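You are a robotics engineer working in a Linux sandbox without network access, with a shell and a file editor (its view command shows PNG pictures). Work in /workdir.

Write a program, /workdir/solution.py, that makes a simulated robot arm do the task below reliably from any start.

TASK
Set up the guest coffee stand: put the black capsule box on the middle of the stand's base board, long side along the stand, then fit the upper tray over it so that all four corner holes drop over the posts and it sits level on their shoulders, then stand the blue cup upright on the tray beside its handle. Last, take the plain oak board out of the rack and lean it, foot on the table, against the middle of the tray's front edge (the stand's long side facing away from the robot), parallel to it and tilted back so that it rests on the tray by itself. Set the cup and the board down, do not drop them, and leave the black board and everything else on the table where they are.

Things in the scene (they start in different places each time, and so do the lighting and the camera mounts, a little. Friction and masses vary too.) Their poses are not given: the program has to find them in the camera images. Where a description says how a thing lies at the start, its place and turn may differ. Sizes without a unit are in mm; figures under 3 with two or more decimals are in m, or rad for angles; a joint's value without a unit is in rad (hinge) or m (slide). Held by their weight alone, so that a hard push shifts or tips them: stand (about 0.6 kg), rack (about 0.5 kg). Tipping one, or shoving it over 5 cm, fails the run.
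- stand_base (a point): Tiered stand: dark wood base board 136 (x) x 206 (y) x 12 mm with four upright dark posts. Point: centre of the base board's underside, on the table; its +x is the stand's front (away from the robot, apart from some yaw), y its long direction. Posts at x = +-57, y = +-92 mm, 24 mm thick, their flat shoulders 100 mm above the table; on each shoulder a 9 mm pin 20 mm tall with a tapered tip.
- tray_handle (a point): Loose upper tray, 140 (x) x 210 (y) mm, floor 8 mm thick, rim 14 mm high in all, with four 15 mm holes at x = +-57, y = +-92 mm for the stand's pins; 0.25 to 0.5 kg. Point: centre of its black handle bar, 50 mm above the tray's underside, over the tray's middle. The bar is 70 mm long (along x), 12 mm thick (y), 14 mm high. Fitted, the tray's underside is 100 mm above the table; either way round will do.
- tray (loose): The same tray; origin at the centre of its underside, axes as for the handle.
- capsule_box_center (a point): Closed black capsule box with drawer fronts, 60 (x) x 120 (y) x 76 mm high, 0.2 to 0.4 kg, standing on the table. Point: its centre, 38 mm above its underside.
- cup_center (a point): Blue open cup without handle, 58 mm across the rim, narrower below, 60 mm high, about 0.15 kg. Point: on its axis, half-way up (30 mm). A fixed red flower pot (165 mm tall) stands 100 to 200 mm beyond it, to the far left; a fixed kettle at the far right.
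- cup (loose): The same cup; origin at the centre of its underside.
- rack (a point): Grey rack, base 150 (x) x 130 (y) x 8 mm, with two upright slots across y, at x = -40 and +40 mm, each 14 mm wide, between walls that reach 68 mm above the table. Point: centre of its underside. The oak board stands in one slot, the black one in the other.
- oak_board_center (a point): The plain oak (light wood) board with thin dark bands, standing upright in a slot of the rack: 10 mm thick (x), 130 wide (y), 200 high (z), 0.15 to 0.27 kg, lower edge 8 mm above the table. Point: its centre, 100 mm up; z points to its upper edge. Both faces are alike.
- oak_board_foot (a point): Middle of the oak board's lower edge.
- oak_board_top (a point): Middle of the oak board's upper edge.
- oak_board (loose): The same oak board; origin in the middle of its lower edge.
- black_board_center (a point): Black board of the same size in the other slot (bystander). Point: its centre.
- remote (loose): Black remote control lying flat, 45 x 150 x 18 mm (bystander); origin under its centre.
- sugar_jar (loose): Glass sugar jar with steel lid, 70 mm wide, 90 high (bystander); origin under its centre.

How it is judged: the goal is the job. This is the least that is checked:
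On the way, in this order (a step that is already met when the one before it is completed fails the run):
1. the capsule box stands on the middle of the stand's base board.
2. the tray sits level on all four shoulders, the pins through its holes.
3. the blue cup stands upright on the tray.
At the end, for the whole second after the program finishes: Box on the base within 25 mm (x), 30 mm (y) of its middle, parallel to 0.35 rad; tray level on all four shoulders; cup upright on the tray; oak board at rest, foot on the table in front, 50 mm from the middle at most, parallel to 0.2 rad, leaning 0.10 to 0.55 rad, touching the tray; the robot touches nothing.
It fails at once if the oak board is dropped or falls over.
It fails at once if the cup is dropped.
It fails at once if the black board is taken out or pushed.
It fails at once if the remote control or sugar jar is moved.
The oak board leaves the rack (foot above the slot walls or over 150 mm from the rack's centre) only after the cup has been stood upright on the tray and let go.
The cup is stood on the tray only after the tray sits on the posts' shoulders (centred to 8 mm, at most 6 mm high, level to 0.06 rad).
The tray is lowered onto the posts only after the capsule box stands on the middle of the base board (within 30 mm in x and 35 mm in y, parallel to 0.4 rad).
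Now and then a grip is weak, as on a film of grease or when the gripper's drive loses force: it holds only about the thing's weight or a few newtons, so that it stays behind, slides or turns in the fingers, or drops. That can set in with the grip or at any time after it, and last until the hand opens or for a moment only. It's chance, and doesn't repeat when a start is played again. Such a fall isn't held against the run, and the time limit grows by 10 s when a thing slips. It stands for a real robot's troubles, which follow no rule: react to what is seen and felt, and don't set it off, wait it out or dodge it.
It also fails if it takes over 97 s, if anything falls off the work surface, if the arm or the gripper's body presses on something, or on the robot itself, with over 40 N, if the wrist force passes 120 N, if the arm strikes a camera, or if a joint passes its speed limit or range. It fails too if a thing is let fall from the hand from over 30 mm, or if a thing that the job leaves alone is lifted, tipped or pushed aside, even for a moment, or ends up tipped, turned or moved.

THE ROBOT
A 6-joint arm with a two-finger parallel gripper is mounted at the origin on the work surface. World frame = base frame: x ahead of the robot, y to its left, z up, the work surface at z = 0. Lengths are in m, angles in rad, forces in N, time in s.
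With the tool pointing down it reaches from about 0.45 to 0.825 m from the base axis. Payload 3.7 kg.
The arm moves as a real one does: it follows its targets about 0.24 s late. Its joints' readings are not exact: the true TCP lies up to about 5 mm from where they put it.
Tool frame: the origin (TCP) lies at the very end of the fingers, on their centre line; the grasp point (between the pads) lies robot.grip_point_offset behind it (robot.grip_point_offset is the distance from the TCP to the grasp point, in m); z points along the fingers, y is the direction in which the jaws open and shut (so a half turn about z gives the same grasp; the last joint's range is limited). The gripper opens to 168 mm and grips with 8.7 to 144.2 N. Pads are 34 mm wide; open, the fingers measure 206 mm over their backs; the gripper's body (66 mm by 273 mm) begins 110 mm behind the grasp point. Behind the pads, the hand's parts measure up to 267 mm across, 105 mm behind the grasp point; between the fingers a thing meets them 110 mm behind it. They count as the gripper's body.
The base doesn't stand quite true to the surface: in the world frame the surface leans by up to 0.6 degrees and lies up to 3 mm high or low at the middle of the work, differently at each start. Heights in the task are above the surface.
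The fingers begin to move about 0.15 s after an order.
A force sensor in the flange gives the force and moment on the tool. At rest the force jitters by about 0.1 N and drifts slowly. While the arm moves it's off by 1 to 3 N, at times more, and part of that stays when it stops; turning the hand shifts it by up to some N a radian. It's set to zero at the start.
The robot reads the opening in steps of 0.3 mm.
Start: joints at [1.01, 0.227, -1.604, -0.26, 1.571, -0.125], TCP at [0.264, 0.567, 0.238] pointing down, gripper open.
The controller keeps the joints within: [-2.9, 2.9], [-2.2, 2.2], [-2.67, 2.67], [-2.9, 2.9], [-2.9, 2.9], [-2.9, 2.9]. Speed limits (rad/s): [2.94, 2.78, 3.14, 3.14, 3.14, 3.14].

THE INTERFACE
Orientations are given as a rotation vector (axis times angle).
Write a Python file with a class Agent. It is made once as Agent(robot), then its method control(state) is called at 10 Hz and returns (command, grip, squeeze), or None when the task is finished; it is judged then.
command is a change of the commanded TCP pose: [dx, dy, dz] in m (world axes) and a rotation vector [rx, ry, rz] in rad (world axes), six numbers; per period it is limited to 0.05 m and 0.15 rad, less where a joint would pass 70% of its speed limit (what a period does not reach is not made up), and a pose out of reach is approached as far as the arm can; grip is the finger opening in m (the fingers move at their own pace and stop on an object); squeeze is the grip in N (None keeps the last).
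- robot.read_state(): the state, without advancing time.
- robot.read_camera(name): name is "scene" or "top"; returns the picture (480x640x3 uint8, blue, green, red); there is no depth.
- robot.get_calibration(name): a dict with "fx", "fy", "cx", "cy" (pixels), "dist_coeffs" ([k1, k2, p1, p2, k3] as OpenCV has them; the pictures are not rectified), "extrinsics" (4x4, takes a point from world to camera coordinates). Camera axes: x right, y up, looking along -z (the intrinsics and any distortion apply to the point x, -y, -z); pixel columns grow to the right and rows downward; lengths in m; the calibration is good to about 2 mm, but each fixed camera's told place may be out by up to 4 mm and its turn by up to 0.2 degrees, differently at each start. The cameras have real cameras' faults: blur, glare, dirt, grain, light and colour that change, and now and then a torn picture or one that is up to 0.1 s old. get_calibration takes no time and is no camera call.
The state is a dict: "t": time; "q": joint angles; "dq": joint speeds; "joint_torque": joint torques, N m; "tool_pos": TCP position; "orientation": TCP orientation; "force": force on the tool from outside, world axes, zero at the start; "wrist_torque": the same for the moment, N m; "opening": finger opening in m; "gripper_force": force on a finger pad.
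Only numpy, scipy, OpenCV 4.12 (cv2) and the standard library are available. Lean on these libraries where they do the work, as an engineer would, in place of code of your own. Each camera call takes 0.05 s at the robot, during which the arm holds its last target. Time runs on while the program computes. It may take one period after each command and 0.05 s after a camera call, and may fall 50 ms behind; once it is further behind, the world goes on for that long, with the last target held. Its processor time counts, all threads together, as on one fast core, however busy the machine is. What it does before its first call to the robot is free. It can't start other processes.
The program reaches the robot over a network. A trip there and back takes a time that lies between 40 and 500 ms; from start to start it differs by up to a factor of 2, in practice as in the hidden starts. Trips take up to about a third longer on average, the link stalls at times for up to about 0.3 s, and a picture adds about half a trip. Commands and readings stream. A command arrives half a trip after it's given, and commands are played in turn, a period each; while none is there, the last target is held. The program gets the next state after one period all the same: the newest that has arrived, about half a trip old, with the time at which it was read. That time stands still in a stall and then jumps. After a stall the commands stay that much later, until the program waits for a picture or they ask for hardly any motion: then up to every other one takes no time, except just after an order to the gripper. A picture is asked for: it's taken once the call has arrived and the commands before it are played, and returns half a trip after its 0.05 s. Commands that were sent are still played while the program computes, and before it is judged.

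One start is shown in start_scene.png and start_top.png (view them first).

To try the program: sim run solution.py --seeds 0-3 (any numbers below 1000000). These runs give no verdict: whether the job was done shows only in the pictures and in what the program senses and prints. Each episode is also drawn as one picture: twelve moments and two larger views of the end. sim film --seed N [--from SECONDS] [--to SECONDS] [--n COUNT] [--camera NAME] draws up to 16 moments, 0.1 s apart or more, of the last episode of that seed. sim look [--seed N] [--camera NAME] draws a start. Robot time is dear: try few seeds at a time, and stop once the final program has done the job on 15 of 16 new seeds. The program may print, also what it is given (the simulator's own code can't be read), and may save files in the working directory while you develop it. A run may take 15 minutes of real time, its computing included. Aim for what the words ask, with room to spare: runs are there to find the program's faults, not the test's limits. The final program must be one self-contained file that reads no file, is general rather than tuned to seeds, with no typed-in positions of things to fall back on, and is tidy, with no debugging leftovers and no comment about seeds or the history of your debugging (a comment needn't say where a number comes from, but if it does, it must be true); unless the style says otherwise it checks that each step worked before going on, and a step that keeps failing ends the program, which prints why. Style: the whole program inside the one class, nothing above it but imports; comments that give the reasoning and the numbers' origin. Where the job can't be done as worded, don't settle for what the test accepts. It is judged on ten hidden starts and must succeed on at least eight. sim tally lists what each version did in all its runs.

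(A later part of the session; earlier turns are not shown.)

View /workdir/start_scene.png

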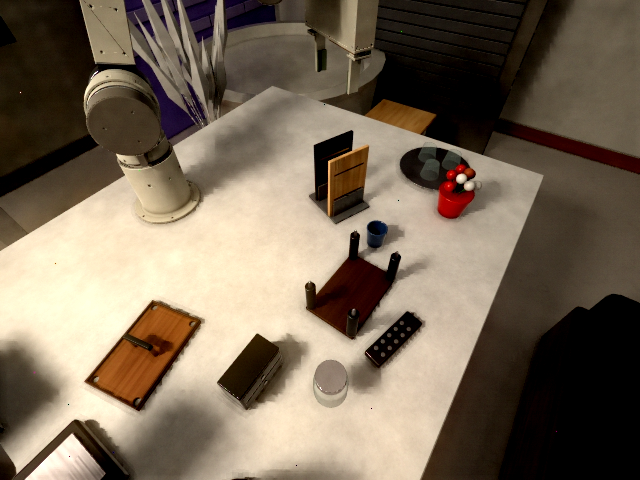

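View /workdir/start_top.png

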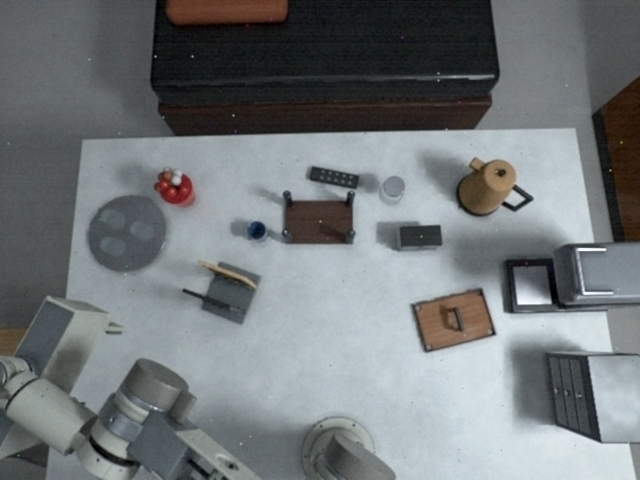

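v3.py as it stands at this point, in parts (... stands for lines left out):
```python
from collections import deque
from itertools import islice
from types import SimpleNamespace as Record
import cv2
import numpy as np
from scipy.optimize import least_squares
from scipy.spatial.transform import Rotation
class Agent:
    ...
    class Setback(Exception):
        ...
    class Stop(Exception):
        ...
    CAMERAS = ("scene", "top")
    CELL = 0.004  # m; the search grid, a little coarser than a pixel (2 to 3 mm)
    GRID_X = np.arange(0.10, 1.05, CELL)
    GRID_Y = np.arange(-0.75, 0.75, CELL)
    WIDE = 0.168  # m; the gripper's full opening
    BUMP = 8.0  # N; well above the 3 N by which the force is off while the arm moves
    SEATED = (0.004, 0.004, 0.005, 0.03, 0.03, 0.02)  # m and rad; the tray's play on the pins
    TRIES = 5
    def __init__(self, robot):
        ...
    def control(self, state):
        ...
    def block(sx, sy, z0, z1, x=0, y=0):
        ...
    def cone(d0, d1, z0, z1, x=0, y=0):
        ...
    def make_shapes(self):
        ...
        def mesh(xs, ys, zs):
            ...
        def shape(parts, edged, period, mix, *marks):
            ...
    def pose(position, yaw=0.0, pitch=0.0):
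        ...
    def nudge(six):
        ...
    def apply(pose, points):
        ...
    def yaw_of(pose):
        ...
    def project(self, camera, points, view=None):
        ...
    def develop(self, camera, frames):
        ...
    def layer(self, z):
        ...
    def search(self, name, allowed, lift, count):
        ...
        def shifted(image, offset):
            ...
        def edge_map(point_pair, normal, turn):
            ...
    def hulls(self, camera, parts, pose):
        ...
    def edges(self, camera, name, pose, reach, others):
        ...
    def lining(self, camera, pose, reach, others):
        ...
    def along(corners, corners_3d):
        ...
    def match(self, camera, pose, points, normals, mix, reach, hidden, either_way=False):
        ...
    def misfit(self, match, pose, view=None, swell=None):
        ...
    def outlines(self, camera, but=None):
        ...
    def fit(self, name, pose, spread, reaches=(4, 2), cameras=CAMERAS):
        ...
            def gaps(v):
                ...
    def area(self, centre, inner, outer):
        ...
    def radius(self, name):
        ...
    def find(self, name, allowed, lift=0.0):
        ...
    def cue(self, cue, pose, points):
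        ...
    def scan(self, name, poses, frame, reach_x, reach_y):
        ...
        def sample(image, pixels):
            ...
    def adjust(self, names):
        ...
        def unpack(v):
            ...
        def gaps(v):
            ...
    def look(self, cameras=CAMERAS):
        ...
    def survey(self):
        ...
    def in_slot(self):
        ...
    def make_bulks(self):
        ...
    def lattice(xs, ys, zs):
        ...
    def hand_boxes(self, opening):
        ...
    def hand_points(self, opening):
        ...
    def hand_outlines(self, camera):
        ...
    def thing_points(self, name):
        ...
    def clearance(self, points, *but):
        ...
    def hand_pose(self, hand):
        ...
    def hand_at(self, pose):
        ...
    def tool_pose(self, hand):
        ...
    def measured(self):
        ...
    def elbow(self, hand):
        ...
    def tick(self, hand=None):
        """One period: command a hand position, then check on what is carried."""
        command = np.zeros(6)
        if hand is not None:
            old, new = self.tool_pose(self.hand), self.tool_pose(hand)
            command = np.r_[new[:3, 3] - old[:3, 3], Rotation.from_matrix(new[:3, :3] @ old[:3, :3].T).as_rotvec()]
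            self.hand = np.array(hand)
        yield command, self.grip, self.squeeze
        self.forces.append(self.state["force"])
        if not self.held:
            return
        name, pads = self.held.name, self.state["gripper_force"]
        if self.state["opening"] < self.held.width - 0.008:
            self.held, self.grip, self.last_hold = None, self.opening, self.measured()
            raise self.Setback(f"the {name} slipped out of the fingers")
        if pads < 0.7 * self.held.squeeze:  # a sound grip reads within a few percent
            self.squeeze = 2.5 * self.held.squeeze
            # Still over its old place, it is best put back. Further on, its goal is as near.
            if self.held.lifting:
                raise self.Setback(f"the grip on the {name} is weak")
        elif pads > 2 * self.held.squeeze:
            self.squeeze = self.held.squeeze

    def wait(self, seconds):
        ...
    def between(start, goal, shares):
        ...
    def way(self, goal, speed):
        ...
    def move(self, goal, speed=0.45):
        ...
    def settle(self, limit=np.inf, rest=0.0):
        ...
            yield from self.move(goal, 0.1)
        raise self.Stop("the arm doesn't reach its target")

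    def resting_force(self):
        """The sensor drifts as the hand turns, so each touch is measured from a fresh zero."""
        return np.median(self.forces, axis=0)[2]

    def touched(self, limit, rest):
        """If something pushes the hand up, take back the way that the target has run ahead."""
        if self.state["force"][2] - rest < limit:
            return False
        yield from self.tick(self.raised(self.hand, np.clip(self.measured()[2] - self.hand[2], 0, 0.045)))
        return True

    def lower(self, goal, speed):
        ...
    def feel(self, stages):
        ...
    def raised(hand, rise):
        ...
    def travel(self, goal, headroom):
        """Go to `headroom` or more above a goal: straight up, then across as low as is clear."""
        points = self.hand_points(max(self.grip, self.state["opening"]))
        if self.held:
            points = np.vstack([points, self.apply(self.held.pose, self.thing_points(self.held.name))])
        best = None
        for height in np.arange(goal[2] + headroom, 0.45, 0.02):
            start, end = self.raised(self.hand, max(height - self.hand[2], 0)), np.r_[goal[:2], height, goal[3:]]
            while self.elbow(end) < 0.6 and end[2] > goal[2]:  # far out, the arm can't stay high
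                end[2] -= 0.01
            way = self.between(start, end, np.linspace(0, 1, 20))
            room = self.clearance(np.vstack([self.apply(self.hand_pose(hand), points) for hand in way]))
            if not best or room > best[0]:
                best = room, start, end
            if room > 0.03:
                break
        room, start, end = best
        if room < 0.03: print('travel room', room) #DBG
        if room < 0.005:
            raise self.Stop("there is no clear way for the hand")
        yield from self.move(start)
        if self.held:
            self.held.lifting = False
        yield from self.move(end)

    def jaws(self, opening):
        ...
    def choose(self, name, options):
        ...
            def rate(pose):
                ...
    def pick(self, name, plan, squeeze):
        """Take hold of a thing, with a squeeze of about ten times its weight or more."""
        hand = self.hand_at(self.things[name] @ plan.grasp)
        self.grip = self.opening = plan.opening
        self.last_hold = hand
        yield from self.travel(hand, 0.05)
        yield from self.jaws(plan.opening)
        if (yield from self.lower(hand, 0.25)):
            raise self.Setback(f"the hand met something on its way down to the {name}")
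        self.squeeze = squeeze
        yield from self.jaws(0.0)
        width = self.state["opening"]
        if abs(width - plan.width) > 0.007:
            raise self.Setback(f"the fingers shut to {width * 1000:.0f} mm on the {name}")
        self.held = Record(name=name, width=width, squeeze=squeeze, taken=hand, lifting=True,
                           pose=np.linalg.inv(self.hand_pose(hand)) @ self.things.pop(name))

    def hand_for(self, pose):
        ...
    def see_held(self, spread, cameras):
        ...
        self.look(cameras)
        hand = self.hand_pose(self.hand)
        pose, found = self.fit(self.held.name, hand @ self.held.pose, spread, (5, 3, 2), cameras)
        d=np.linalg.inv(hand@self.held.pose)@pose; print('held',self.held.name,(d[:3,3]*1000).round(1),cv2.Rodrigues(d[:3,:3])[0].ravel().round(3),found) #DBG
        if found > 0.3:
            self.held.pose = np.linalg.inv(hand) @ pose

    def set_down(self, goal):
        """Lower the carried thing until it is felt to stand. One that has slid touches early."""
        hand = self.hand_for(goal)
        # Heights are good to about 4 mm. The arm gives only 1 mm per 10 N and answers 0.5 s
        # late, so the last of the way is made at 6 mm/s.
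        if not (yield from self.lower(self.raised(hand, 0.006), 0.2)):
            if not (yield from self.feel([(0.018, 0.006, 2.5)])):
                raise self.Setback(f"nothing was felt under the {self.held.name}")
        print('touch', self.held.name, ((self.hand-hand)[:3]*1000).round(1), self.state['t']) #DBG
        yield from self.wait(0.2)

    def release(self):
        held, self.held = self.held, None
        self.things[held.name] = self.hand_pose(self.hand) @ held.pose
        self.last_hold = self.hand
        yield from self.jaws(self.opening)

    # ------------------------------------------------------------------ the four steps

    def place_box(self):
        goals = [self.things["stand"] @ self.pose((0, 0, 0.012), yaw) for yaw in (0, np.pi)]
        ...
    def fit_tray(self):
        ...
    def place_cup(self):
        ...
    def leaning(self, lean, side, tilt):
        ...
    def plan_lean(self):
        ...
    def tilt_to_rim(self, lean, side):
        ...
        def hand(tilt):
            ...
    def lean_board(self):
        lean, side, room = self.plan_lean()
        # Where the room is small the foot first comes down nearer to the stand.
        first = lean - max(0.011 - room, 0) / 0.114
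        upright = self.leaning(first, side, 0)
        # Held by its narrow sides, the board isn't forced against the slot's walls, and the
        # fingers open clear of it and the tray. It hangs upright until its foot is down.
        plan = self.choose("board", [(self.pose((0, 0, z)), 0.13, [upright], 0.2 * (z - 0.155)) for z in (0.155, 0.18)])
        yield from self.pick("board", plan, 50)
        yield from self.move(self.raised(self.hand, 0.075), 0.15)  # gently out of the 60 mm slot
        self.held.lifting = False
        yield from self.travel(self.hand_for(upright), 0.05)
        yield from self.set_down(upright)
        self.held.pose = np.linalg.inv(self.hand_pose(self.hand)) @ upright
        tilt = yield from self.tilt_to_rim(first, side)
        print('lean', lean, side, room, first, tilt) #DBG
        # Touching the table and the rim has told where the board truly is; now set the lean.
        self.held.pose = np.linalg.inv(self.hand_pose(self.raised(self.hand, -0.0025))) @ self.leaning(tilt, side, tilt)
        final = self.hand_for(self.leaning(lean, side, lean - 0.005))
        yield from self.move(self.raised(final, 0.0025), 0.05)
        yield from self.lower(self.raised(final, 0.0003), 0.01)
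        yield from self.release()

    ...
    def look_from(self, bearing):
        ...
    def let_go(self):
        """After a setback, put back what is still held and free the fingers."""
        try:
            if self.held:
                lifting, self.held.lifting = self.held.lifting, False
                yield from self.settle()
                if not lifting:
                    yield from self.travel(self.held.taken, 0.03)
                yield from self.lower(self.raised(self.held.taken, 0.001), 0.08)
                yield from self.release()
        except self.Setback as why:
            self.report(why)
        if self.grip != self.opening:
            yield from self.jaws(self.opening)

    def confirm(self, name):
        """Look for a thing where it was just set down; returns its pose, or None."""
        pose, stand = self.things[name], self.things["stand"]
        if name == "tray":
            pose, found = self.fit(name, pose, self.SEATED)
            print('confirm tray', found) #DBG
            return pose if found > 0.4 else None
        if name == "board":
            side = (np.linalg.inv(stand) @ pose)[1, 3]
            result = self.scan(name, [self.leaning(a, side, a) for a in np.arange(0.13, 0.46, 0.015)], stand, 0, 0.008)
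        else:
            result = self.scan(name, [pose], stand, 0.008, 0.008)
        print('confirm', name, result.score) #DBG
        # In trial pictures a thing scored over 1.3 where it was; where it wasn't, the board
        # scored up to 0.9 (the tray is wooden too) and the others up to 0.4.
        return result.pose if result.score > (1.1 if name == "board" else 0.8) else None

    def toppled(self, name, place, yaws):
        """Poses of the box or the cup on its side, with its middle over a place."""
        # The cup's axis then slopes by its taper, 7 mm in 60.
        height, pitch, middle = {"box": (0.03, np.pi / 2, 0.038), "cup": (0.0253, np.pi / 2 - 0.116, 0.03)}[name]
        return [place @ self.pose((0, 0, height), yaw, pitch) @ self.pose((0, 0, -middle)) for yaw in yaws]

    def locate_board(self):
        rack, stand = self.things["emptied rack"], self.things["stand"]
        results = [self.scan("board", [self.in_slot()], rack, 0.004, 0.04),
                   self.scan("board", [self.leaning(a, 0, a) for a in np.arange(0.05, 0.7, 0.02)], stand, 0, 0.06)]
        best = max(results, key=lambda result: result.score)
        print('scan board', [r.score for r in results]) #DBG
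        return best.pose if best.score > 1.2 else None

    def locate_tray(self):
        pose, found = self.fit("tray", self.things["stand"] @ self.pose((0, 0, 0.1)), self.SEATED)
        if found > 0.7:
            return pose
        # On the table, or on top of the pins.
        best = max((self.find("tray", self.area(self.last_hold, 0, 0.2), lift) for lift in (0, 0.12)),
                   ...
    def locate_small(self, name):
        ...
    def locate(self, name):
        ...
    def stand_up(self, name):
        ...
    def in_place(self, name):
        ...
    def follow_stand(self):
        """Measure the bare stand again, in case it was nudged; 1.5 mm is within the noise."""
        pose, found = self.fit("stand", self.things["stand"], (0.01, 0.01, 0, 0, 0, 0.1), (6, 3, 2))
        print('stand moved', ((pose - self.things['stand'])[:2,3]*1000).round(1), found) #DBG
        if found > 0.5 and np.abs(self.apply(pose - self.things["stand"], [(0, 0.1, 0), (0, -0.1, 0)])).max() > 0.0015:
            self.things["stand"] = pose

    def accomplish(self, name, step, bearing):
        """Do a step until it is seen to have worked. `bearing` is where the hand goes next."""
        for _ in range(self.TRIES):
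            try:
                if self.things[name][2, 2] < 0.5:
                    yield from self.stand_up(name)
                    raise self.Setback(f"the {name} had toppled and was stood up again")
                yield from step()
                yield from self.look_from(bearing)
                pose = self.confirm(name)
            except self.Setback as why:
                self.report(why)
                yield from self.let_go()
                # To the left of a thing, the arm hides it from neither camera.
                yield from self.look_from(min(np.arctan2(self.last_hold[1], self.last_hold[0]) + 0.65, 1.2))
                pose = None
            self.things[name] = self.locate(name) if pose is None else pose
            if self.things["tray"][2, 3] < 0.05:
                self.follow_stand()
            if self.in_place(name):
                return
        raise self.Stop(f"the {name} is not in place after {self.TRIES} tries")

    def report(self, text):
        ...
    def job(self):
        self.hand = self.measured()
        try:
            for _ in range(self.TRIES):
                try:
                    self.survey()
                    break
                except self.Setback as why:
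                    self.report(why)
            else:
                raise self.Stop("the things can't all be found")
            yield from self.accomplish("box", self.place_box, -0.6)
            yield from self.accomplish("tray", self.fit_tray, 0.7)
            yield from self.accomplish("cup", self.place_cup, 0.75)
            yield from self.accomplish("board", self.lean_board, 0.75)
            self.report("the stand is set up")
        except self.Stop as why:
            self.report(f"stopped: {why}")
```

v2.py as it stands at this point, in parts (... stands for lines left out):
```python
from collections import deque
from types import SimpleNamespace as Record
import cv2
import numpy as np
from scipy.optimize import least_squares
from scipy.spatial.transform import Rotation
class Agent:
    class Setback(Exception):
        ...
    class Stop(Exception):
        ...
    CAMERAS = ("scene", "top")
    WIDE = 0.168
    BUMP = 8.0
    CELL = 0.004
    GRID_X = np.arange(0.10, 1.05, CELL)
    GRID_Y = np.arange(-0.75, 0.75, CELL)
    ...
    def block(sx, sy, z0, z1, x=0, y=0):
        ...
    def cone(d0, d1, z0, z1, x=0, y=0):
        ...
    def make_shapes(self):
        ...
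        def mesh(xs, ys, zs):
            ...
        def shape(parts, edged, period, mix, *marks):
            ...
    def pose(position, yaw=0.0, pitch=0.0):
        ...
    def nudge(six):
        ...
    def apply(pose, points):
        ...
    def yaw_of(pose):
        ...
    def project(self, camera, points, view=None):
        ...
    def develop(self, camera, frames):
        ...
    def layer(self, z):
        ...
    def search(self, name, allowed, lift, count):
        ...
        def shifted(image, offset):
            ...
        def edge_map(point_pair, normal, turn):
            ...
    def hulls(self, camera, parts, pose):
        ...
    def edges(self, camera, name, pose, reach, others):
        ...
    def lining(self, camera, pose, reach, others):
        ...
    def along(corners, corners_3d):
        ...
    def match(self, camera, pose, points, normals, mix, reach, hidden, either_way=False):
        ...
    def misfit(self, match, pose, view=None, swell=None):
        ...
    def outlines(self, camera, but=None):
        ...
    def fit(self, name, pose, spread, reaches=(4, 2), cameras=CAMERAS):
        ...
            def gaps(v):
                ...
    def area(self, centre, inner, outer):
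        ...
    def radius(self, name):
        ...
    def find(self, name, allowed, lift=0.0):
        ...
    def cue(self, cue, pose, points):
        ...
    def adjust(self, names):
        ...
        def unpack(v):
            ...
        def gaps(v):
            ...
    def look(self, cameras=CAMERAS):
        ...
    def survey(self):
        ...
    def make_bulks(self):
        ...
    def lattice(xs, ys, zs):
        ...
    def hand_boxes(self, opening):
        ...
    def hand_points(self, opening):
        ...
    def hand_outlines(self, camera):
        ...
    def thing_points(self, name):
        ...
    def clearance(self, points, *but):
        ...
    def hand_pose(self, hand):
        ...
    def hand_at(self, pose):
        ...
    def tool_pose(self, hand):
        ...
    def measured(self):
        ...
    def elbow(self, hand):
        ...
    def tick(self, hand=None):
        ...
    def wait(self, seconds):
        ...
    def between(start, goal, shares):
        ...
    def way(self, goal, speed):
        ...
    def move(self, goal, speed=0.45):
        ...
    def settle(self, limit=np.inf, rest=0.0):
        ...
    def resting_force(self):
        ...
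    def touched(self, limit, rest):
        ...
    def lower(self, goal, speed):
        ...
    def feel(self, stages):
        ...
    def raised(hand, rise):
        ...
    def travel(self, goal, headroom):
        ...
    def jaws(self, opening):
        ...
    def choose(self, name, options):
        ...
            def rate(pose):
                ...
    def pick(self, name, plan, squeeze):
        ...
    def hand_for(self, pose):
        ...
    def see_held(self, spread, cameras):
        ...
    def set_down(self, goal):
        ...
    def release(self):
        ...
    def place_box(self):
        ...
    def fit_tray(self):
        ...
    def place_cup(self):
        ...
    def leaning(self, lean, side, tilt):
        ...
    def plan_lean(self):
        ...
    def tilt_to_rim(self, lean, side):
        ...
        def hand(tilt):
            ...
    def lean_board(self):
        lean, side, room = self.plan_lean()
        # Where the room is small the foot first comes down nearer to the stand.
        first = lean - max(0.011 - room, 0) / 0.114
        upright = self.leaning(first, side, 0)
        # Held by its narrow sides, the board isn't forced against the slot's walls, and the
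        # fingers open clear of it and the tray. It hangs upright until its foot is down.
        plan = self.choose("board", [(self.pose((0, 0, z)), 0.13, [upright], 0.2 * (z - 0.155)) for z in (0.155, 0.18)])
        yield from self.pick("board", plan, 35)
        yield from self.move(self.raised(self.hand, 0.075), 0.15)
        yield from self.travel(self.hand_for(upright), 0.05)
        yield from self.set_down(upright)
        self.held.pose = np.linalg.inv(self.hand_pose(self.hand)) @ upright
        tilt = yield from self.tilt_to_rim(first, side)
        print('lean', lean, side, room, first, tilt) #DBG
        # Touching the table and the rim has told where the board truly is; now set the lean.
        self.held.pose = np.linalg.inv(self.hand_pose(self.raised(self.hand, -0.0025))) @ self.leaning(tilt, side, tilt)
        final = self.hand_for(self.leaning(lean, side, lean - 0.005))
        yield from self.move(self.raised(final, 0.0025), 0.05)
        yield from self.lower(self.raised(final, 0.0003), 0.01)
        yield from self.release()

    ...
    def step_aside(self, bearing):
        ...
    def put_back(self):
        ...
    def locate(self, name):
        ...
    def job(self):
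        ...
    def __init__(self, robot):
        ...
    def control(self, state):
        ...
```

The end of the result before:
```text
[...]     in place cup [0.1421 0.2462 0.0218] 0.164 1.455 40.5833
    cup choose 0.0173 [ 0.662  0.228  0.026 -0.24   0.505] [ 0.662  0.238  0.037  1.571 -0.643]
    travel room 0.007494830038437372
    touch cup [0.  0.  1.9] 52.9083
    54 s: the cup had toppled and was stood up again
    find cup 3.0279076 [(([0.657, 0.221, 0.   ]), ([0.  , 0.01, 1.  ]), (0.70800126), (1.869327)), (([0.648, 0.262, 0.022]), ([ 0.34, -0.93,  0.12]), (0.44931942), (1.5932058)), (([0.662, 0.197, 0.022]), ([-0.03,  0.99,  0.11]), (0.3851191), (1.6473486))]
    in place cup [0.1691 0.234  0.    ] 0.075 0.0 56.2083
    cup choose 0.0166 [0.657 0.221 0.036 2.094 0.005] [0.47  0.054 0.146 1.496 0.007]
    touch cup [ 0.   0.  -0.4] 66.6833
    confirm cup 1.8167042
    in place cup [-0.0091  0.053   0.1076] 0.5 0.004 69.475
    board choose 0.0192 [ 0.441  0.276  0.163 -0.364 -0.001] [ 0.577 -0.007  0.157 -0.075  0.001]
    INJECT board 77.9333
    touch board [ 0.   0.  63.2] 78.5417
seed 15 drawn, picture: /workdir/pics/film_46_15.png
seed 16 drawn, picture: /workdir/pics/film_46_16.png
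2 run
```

```bash
cd /workdir; python3 - <<'E'
s=open('v3.py').read()
def rep(a,b,n=1):
    global s
    assert s.count(a)>=1,a
    s=s.replace(a,b)
def cut(a,b,new):
    global s
    i=s.index(a); j=s.index(b,i); s=s[:i]+new+s[j:]
cut("        name, pads =","    def wait",'''        name = self.held.name
        if self.state["opening"] < self.held.width - 0.008:
            self.held, self.grip, self.last_hold = None, self.opening, self.measured()
            raise self.Setback(f"the {name} slipped out of the fingers")
        # A sound grip reads within a few percent of the squeeze. With a weak one, a thing still
        # over its old place is best put back; further on, its goal is just as near.
        if self.held.lifting and self.state["gripper_force"] < 0.7 * self.squeeze:
            raise self.Setback(f"the grip on the {name} is weak")

''')
rep("squeeze=squeeze, taken=hand","taken=hand")
cut("    def touched(","    def lower",'''    def halt(self):
        """Stop a descent: take back the way that the target has run ahead of the arm."""
        yield from self.tick(self.raised(self.hand, np.clip(self.measured()[2] - self.hand[2], 0, 0.045)))

    def touched(self, limit, rest):
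        """True, and the descent is stopped, if something pushes the hand up."""
        if self.state["force"][2] - rest < limit:
            return False
        yield from self.halt()
        return True

''')
cut("    def set_down","        print('touch'",'''    def set_down(self, goal):
        """Lower the carried thing until it is felt to stand."""
        hand = self.hand_for(goal)
        self.squeeze = min(self.squeeze, self.YIELDING)
        # Heights are good to about 4 mm. The arm gives only 1 mm per 10 N and answers 0.5 s
        # late, so the last of the way is made at 6 mm/s.
        stage = (0.018, 0.006, 2.5)
        if (yield from self.lower(self.raised(hand, 0.006), 0.18)):
            # It had slid down in the fingers, and the bump has pushed it some way back up.
            yield from self.move(self.raised(self.hand, 0.004))
            yield from self.settle()
            yield from self.wait(0.3)
            stage = (self.hand[2] - hand[2] + 0.012, 0.012, 2.5)
        if not (yield from self.feel([stage])):
            raise self.Setback(f"nothing was felt under the {self.held.name}")
''')
rep("    SEATED =","    YIELDING = 25.0  # N; squeezed so, a thing that lands early slides back well short of 120 N\n    SEATED =")
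rep('self.pick("board", plan, 50)','self.pick("board", plan, 35)')
rep('''        tilt = yield from self.tilt_to_rim''','''        self.squeeze = 55  # against pivoting between the pads when it meets the rim
        tilt = yield from self.tilt_to_rim''')
rep('''                yield from self.lower(self.raised(self.held.taken''','''                self.squeeze = min(self.squeeze, self.YIELDING)
                yield from self.lower(self.raised(self.held.taken''')
rep('''        try:
            if self.held:
                lifting, self.held.lifting = self.held.lifting, False
                yield from self.settle()''','''        try:
            lifting = self.held and self.held.lifting
            if lifting:
                self.held.lifting = False
            yield from self.halt()
            if self.held:
                yield from self.settle()''')
rep("with a squeeze of about ten times its weight or more.","with a squeeze (N) of seven times its weight or more.")
rep('''            result = self.scan(name, [self.leaning(a, side, a) for a in np.arange(0.13, 0.46, 0.015)], stand, 0, 0.008)
''','''            result, wrong = (self.scan(name, [self.leaning(a, side, a) for a in leans], stand, 0, 0.008)
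                             for leans in (np.arange(0.13, 0.47, 0.015), np.r_[0.03:0.1:0.02, 0.5:0.7:0.02]))
            if wrong.score > result.score + 0.15:  # only clear evidence outweighs what was felt
                result = wrong
''')
cut("    def locate_board","        best = max(results",'''    def locate_board(self):
        """The board in its slot, leaning on the tray, or standing under where it was held."""
        rack, stand = self.things["emptied rack"], self.things["stand"]
        results = [self.scan("board", [self.in_slot()], rack, 0.004, 0.04),
                   self.scan("board", [self.leaning(a, 0, a) for a in np.arange(0.05, 0.7, 0.02)], stand, 0, 0.06)]
        under = self.table @ self.pose((*self.last_hold[:2], 0), self.last_hold[3])
        if self.clearance(self.apply(under, self.thing_points("board"))) > 0:
            results.append(self.scan("board", [under], under, 0.012, 0.012))
''')
rep('''            if self.in_place(name):
''','''            if self.in_place(name):
                self.report(f"the {name} is in place")
''')
rep('''            self.report("the stand is set up")''','''            lean = np.arccos((np.linalg.inv(self.table) @ self.things["board"])[2, 2])
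            self.report(f"the stand is set up; the board is seen to lean {lean:.2f} rad")''')
open('v3.py','w').write(s)
E
(cat v3.py devtail.py; sed 's/__PLAN__/dict(board=39)/' inject.py) > dev.py; sim run dev.py --seeds 15-16 | grep -v -e printed -e 'stand moved' -e choose | sed 's/array//g;s/np.float..//g'| cut -c1-260;  python3 - <<'E'
import cv2,numpy as np,glob
fs=[f'/workdir/pics/film_44_{i}.png' for i in (4,5,6)]+sorted(glob.glob('/workdir/pics/film_48_*'))
ims=[cv2.imread(f)[675:] for f in fs]
ims=[np.hstack([i[80:330,130:450],i[100:350,800:1120]]) for i in ims]
while len(ims)%2: ims.append(ims[0]*0)
cv2.imwrite('/workdir/o.png',np.vstack([np.hstack(ims[i:i+2]) for i in range(0,len(ims),2)]))
E
```

View /workdir/o.png

```text
seed 15: ran (74.26 s, 2.12 s of it while the program computed)
  peaks (forces smoothed over 0.04 s; joint_speed as a share of its limit): {'wrist_N': 47.47, 'joint_speed': 0.55}
    warmth [0.7 0.1]
    8 s: the grip on the box is weak
    find box 3.001878 [(([ 0.584, -0.157, -0.002]), ([-0., -0.,  1.]), (0.82945454), (1.854342)), (([ 0.541, -0.173,  0.028]), ([0.94, 0.34, 0.  ]), (0.37457672), (1.6043506)), (([ 0.541, -0.174,  0.028]), ([0.93, 0.36, 0.  ]), (0.3719605), (1.603162))]
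    in place box [ 0.1825 -0.1555 -0.    ] 0.56 0.0 12.7667
    touch box [0.  0.  3.3] 22.6833
    confirm box 1.5094724
    in place box [-0.0039 -0.004   0.0153] 0.0 0.003 25.9583
    26 s: the box is in place
    held tray [ 1.1 -1.4 -0.3] [-0.    -0.007 -0.   ] 0.6145033
    touch tray True [0.  0.  1.1] 38.5583
    confirm tray 0.8318476
    in place tray [0.0009 0.0002 0.1   ] 0.006 0.023 41.4583
    41 s: the tray is in place
    touch cup [ 0.   0.  -0.4] 50.6417
    confirm cup 1.818052
    in place cup [-0.009   0.053   0.1076] 0.259 0.0 53.4417
    53 s: the cup is in place
    INJECT board 61.85
    touch board [ 0.   0.  17.8] 65.05
    lean 0.27 0 0.05 0.27 0.2519257205507797
    confirm board 1.9215916
    in place board [ 0.103  -0.004   0.0012] 0.0 0.235 71.85
    72 s: the board is in place
    72 s: the stand is set up; the board is seen to lean 0.23 rad
    key 51503 end 71.85
seed 16: ran (66.35 s, 1.68 s of it while the program computed)
  peaks (forces smoothed over 0.04 s; joint_speed as a share of its limit): {'wrist_N': 37.8, 'joint_speed': 0.55}
    warmth [0.65 0.21]
    touch box [0.  0.  0.3] 14.275
    confirm box 1.6021007
    in place box [-0.004  -0.004   0.0123] 0.0 0.001 17.375
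    17 s: the box is in place
    held tray [-0.6  0.6 -0.6] [-0.003 -0.004  0.011] 0.7919008
    touch tray True [0. 0. 1.] 29.1583
    confirm tray 0.8060094
    in place tray [ 1.000e-04 -1.000e-04  1.006e-01] 0.003 0.009 32.0583
    32 s: the tray is in place
    touch cup [ 0.  0. -1.] 42.3583
    confirm cup 1.8026958
    in place cup [-0.0088  0.057   0.107 ] 0.707 0.005 45.2667
    45 s: the cup is in place
    INJECT board 54.1333
    touch board [ 0.   0.  14.5] 57.5333
    lean 0.27 0 0.05 0.27 0.23325149537135562
    confirm board 1.9197509
    in place board [0.1005 0.     0.0011] 0.0 0.22 64.125
    64 s: the board is in place
    64 s: the stand is set up; the board is seen to lean 0.22 rad
    key 66144 end 64.125
seed 15 drawn, picture: /workdir/pics/film_48_15.png
seed 16 drawn, picture: /workdir/pics/film_48_16.png
2 run
```

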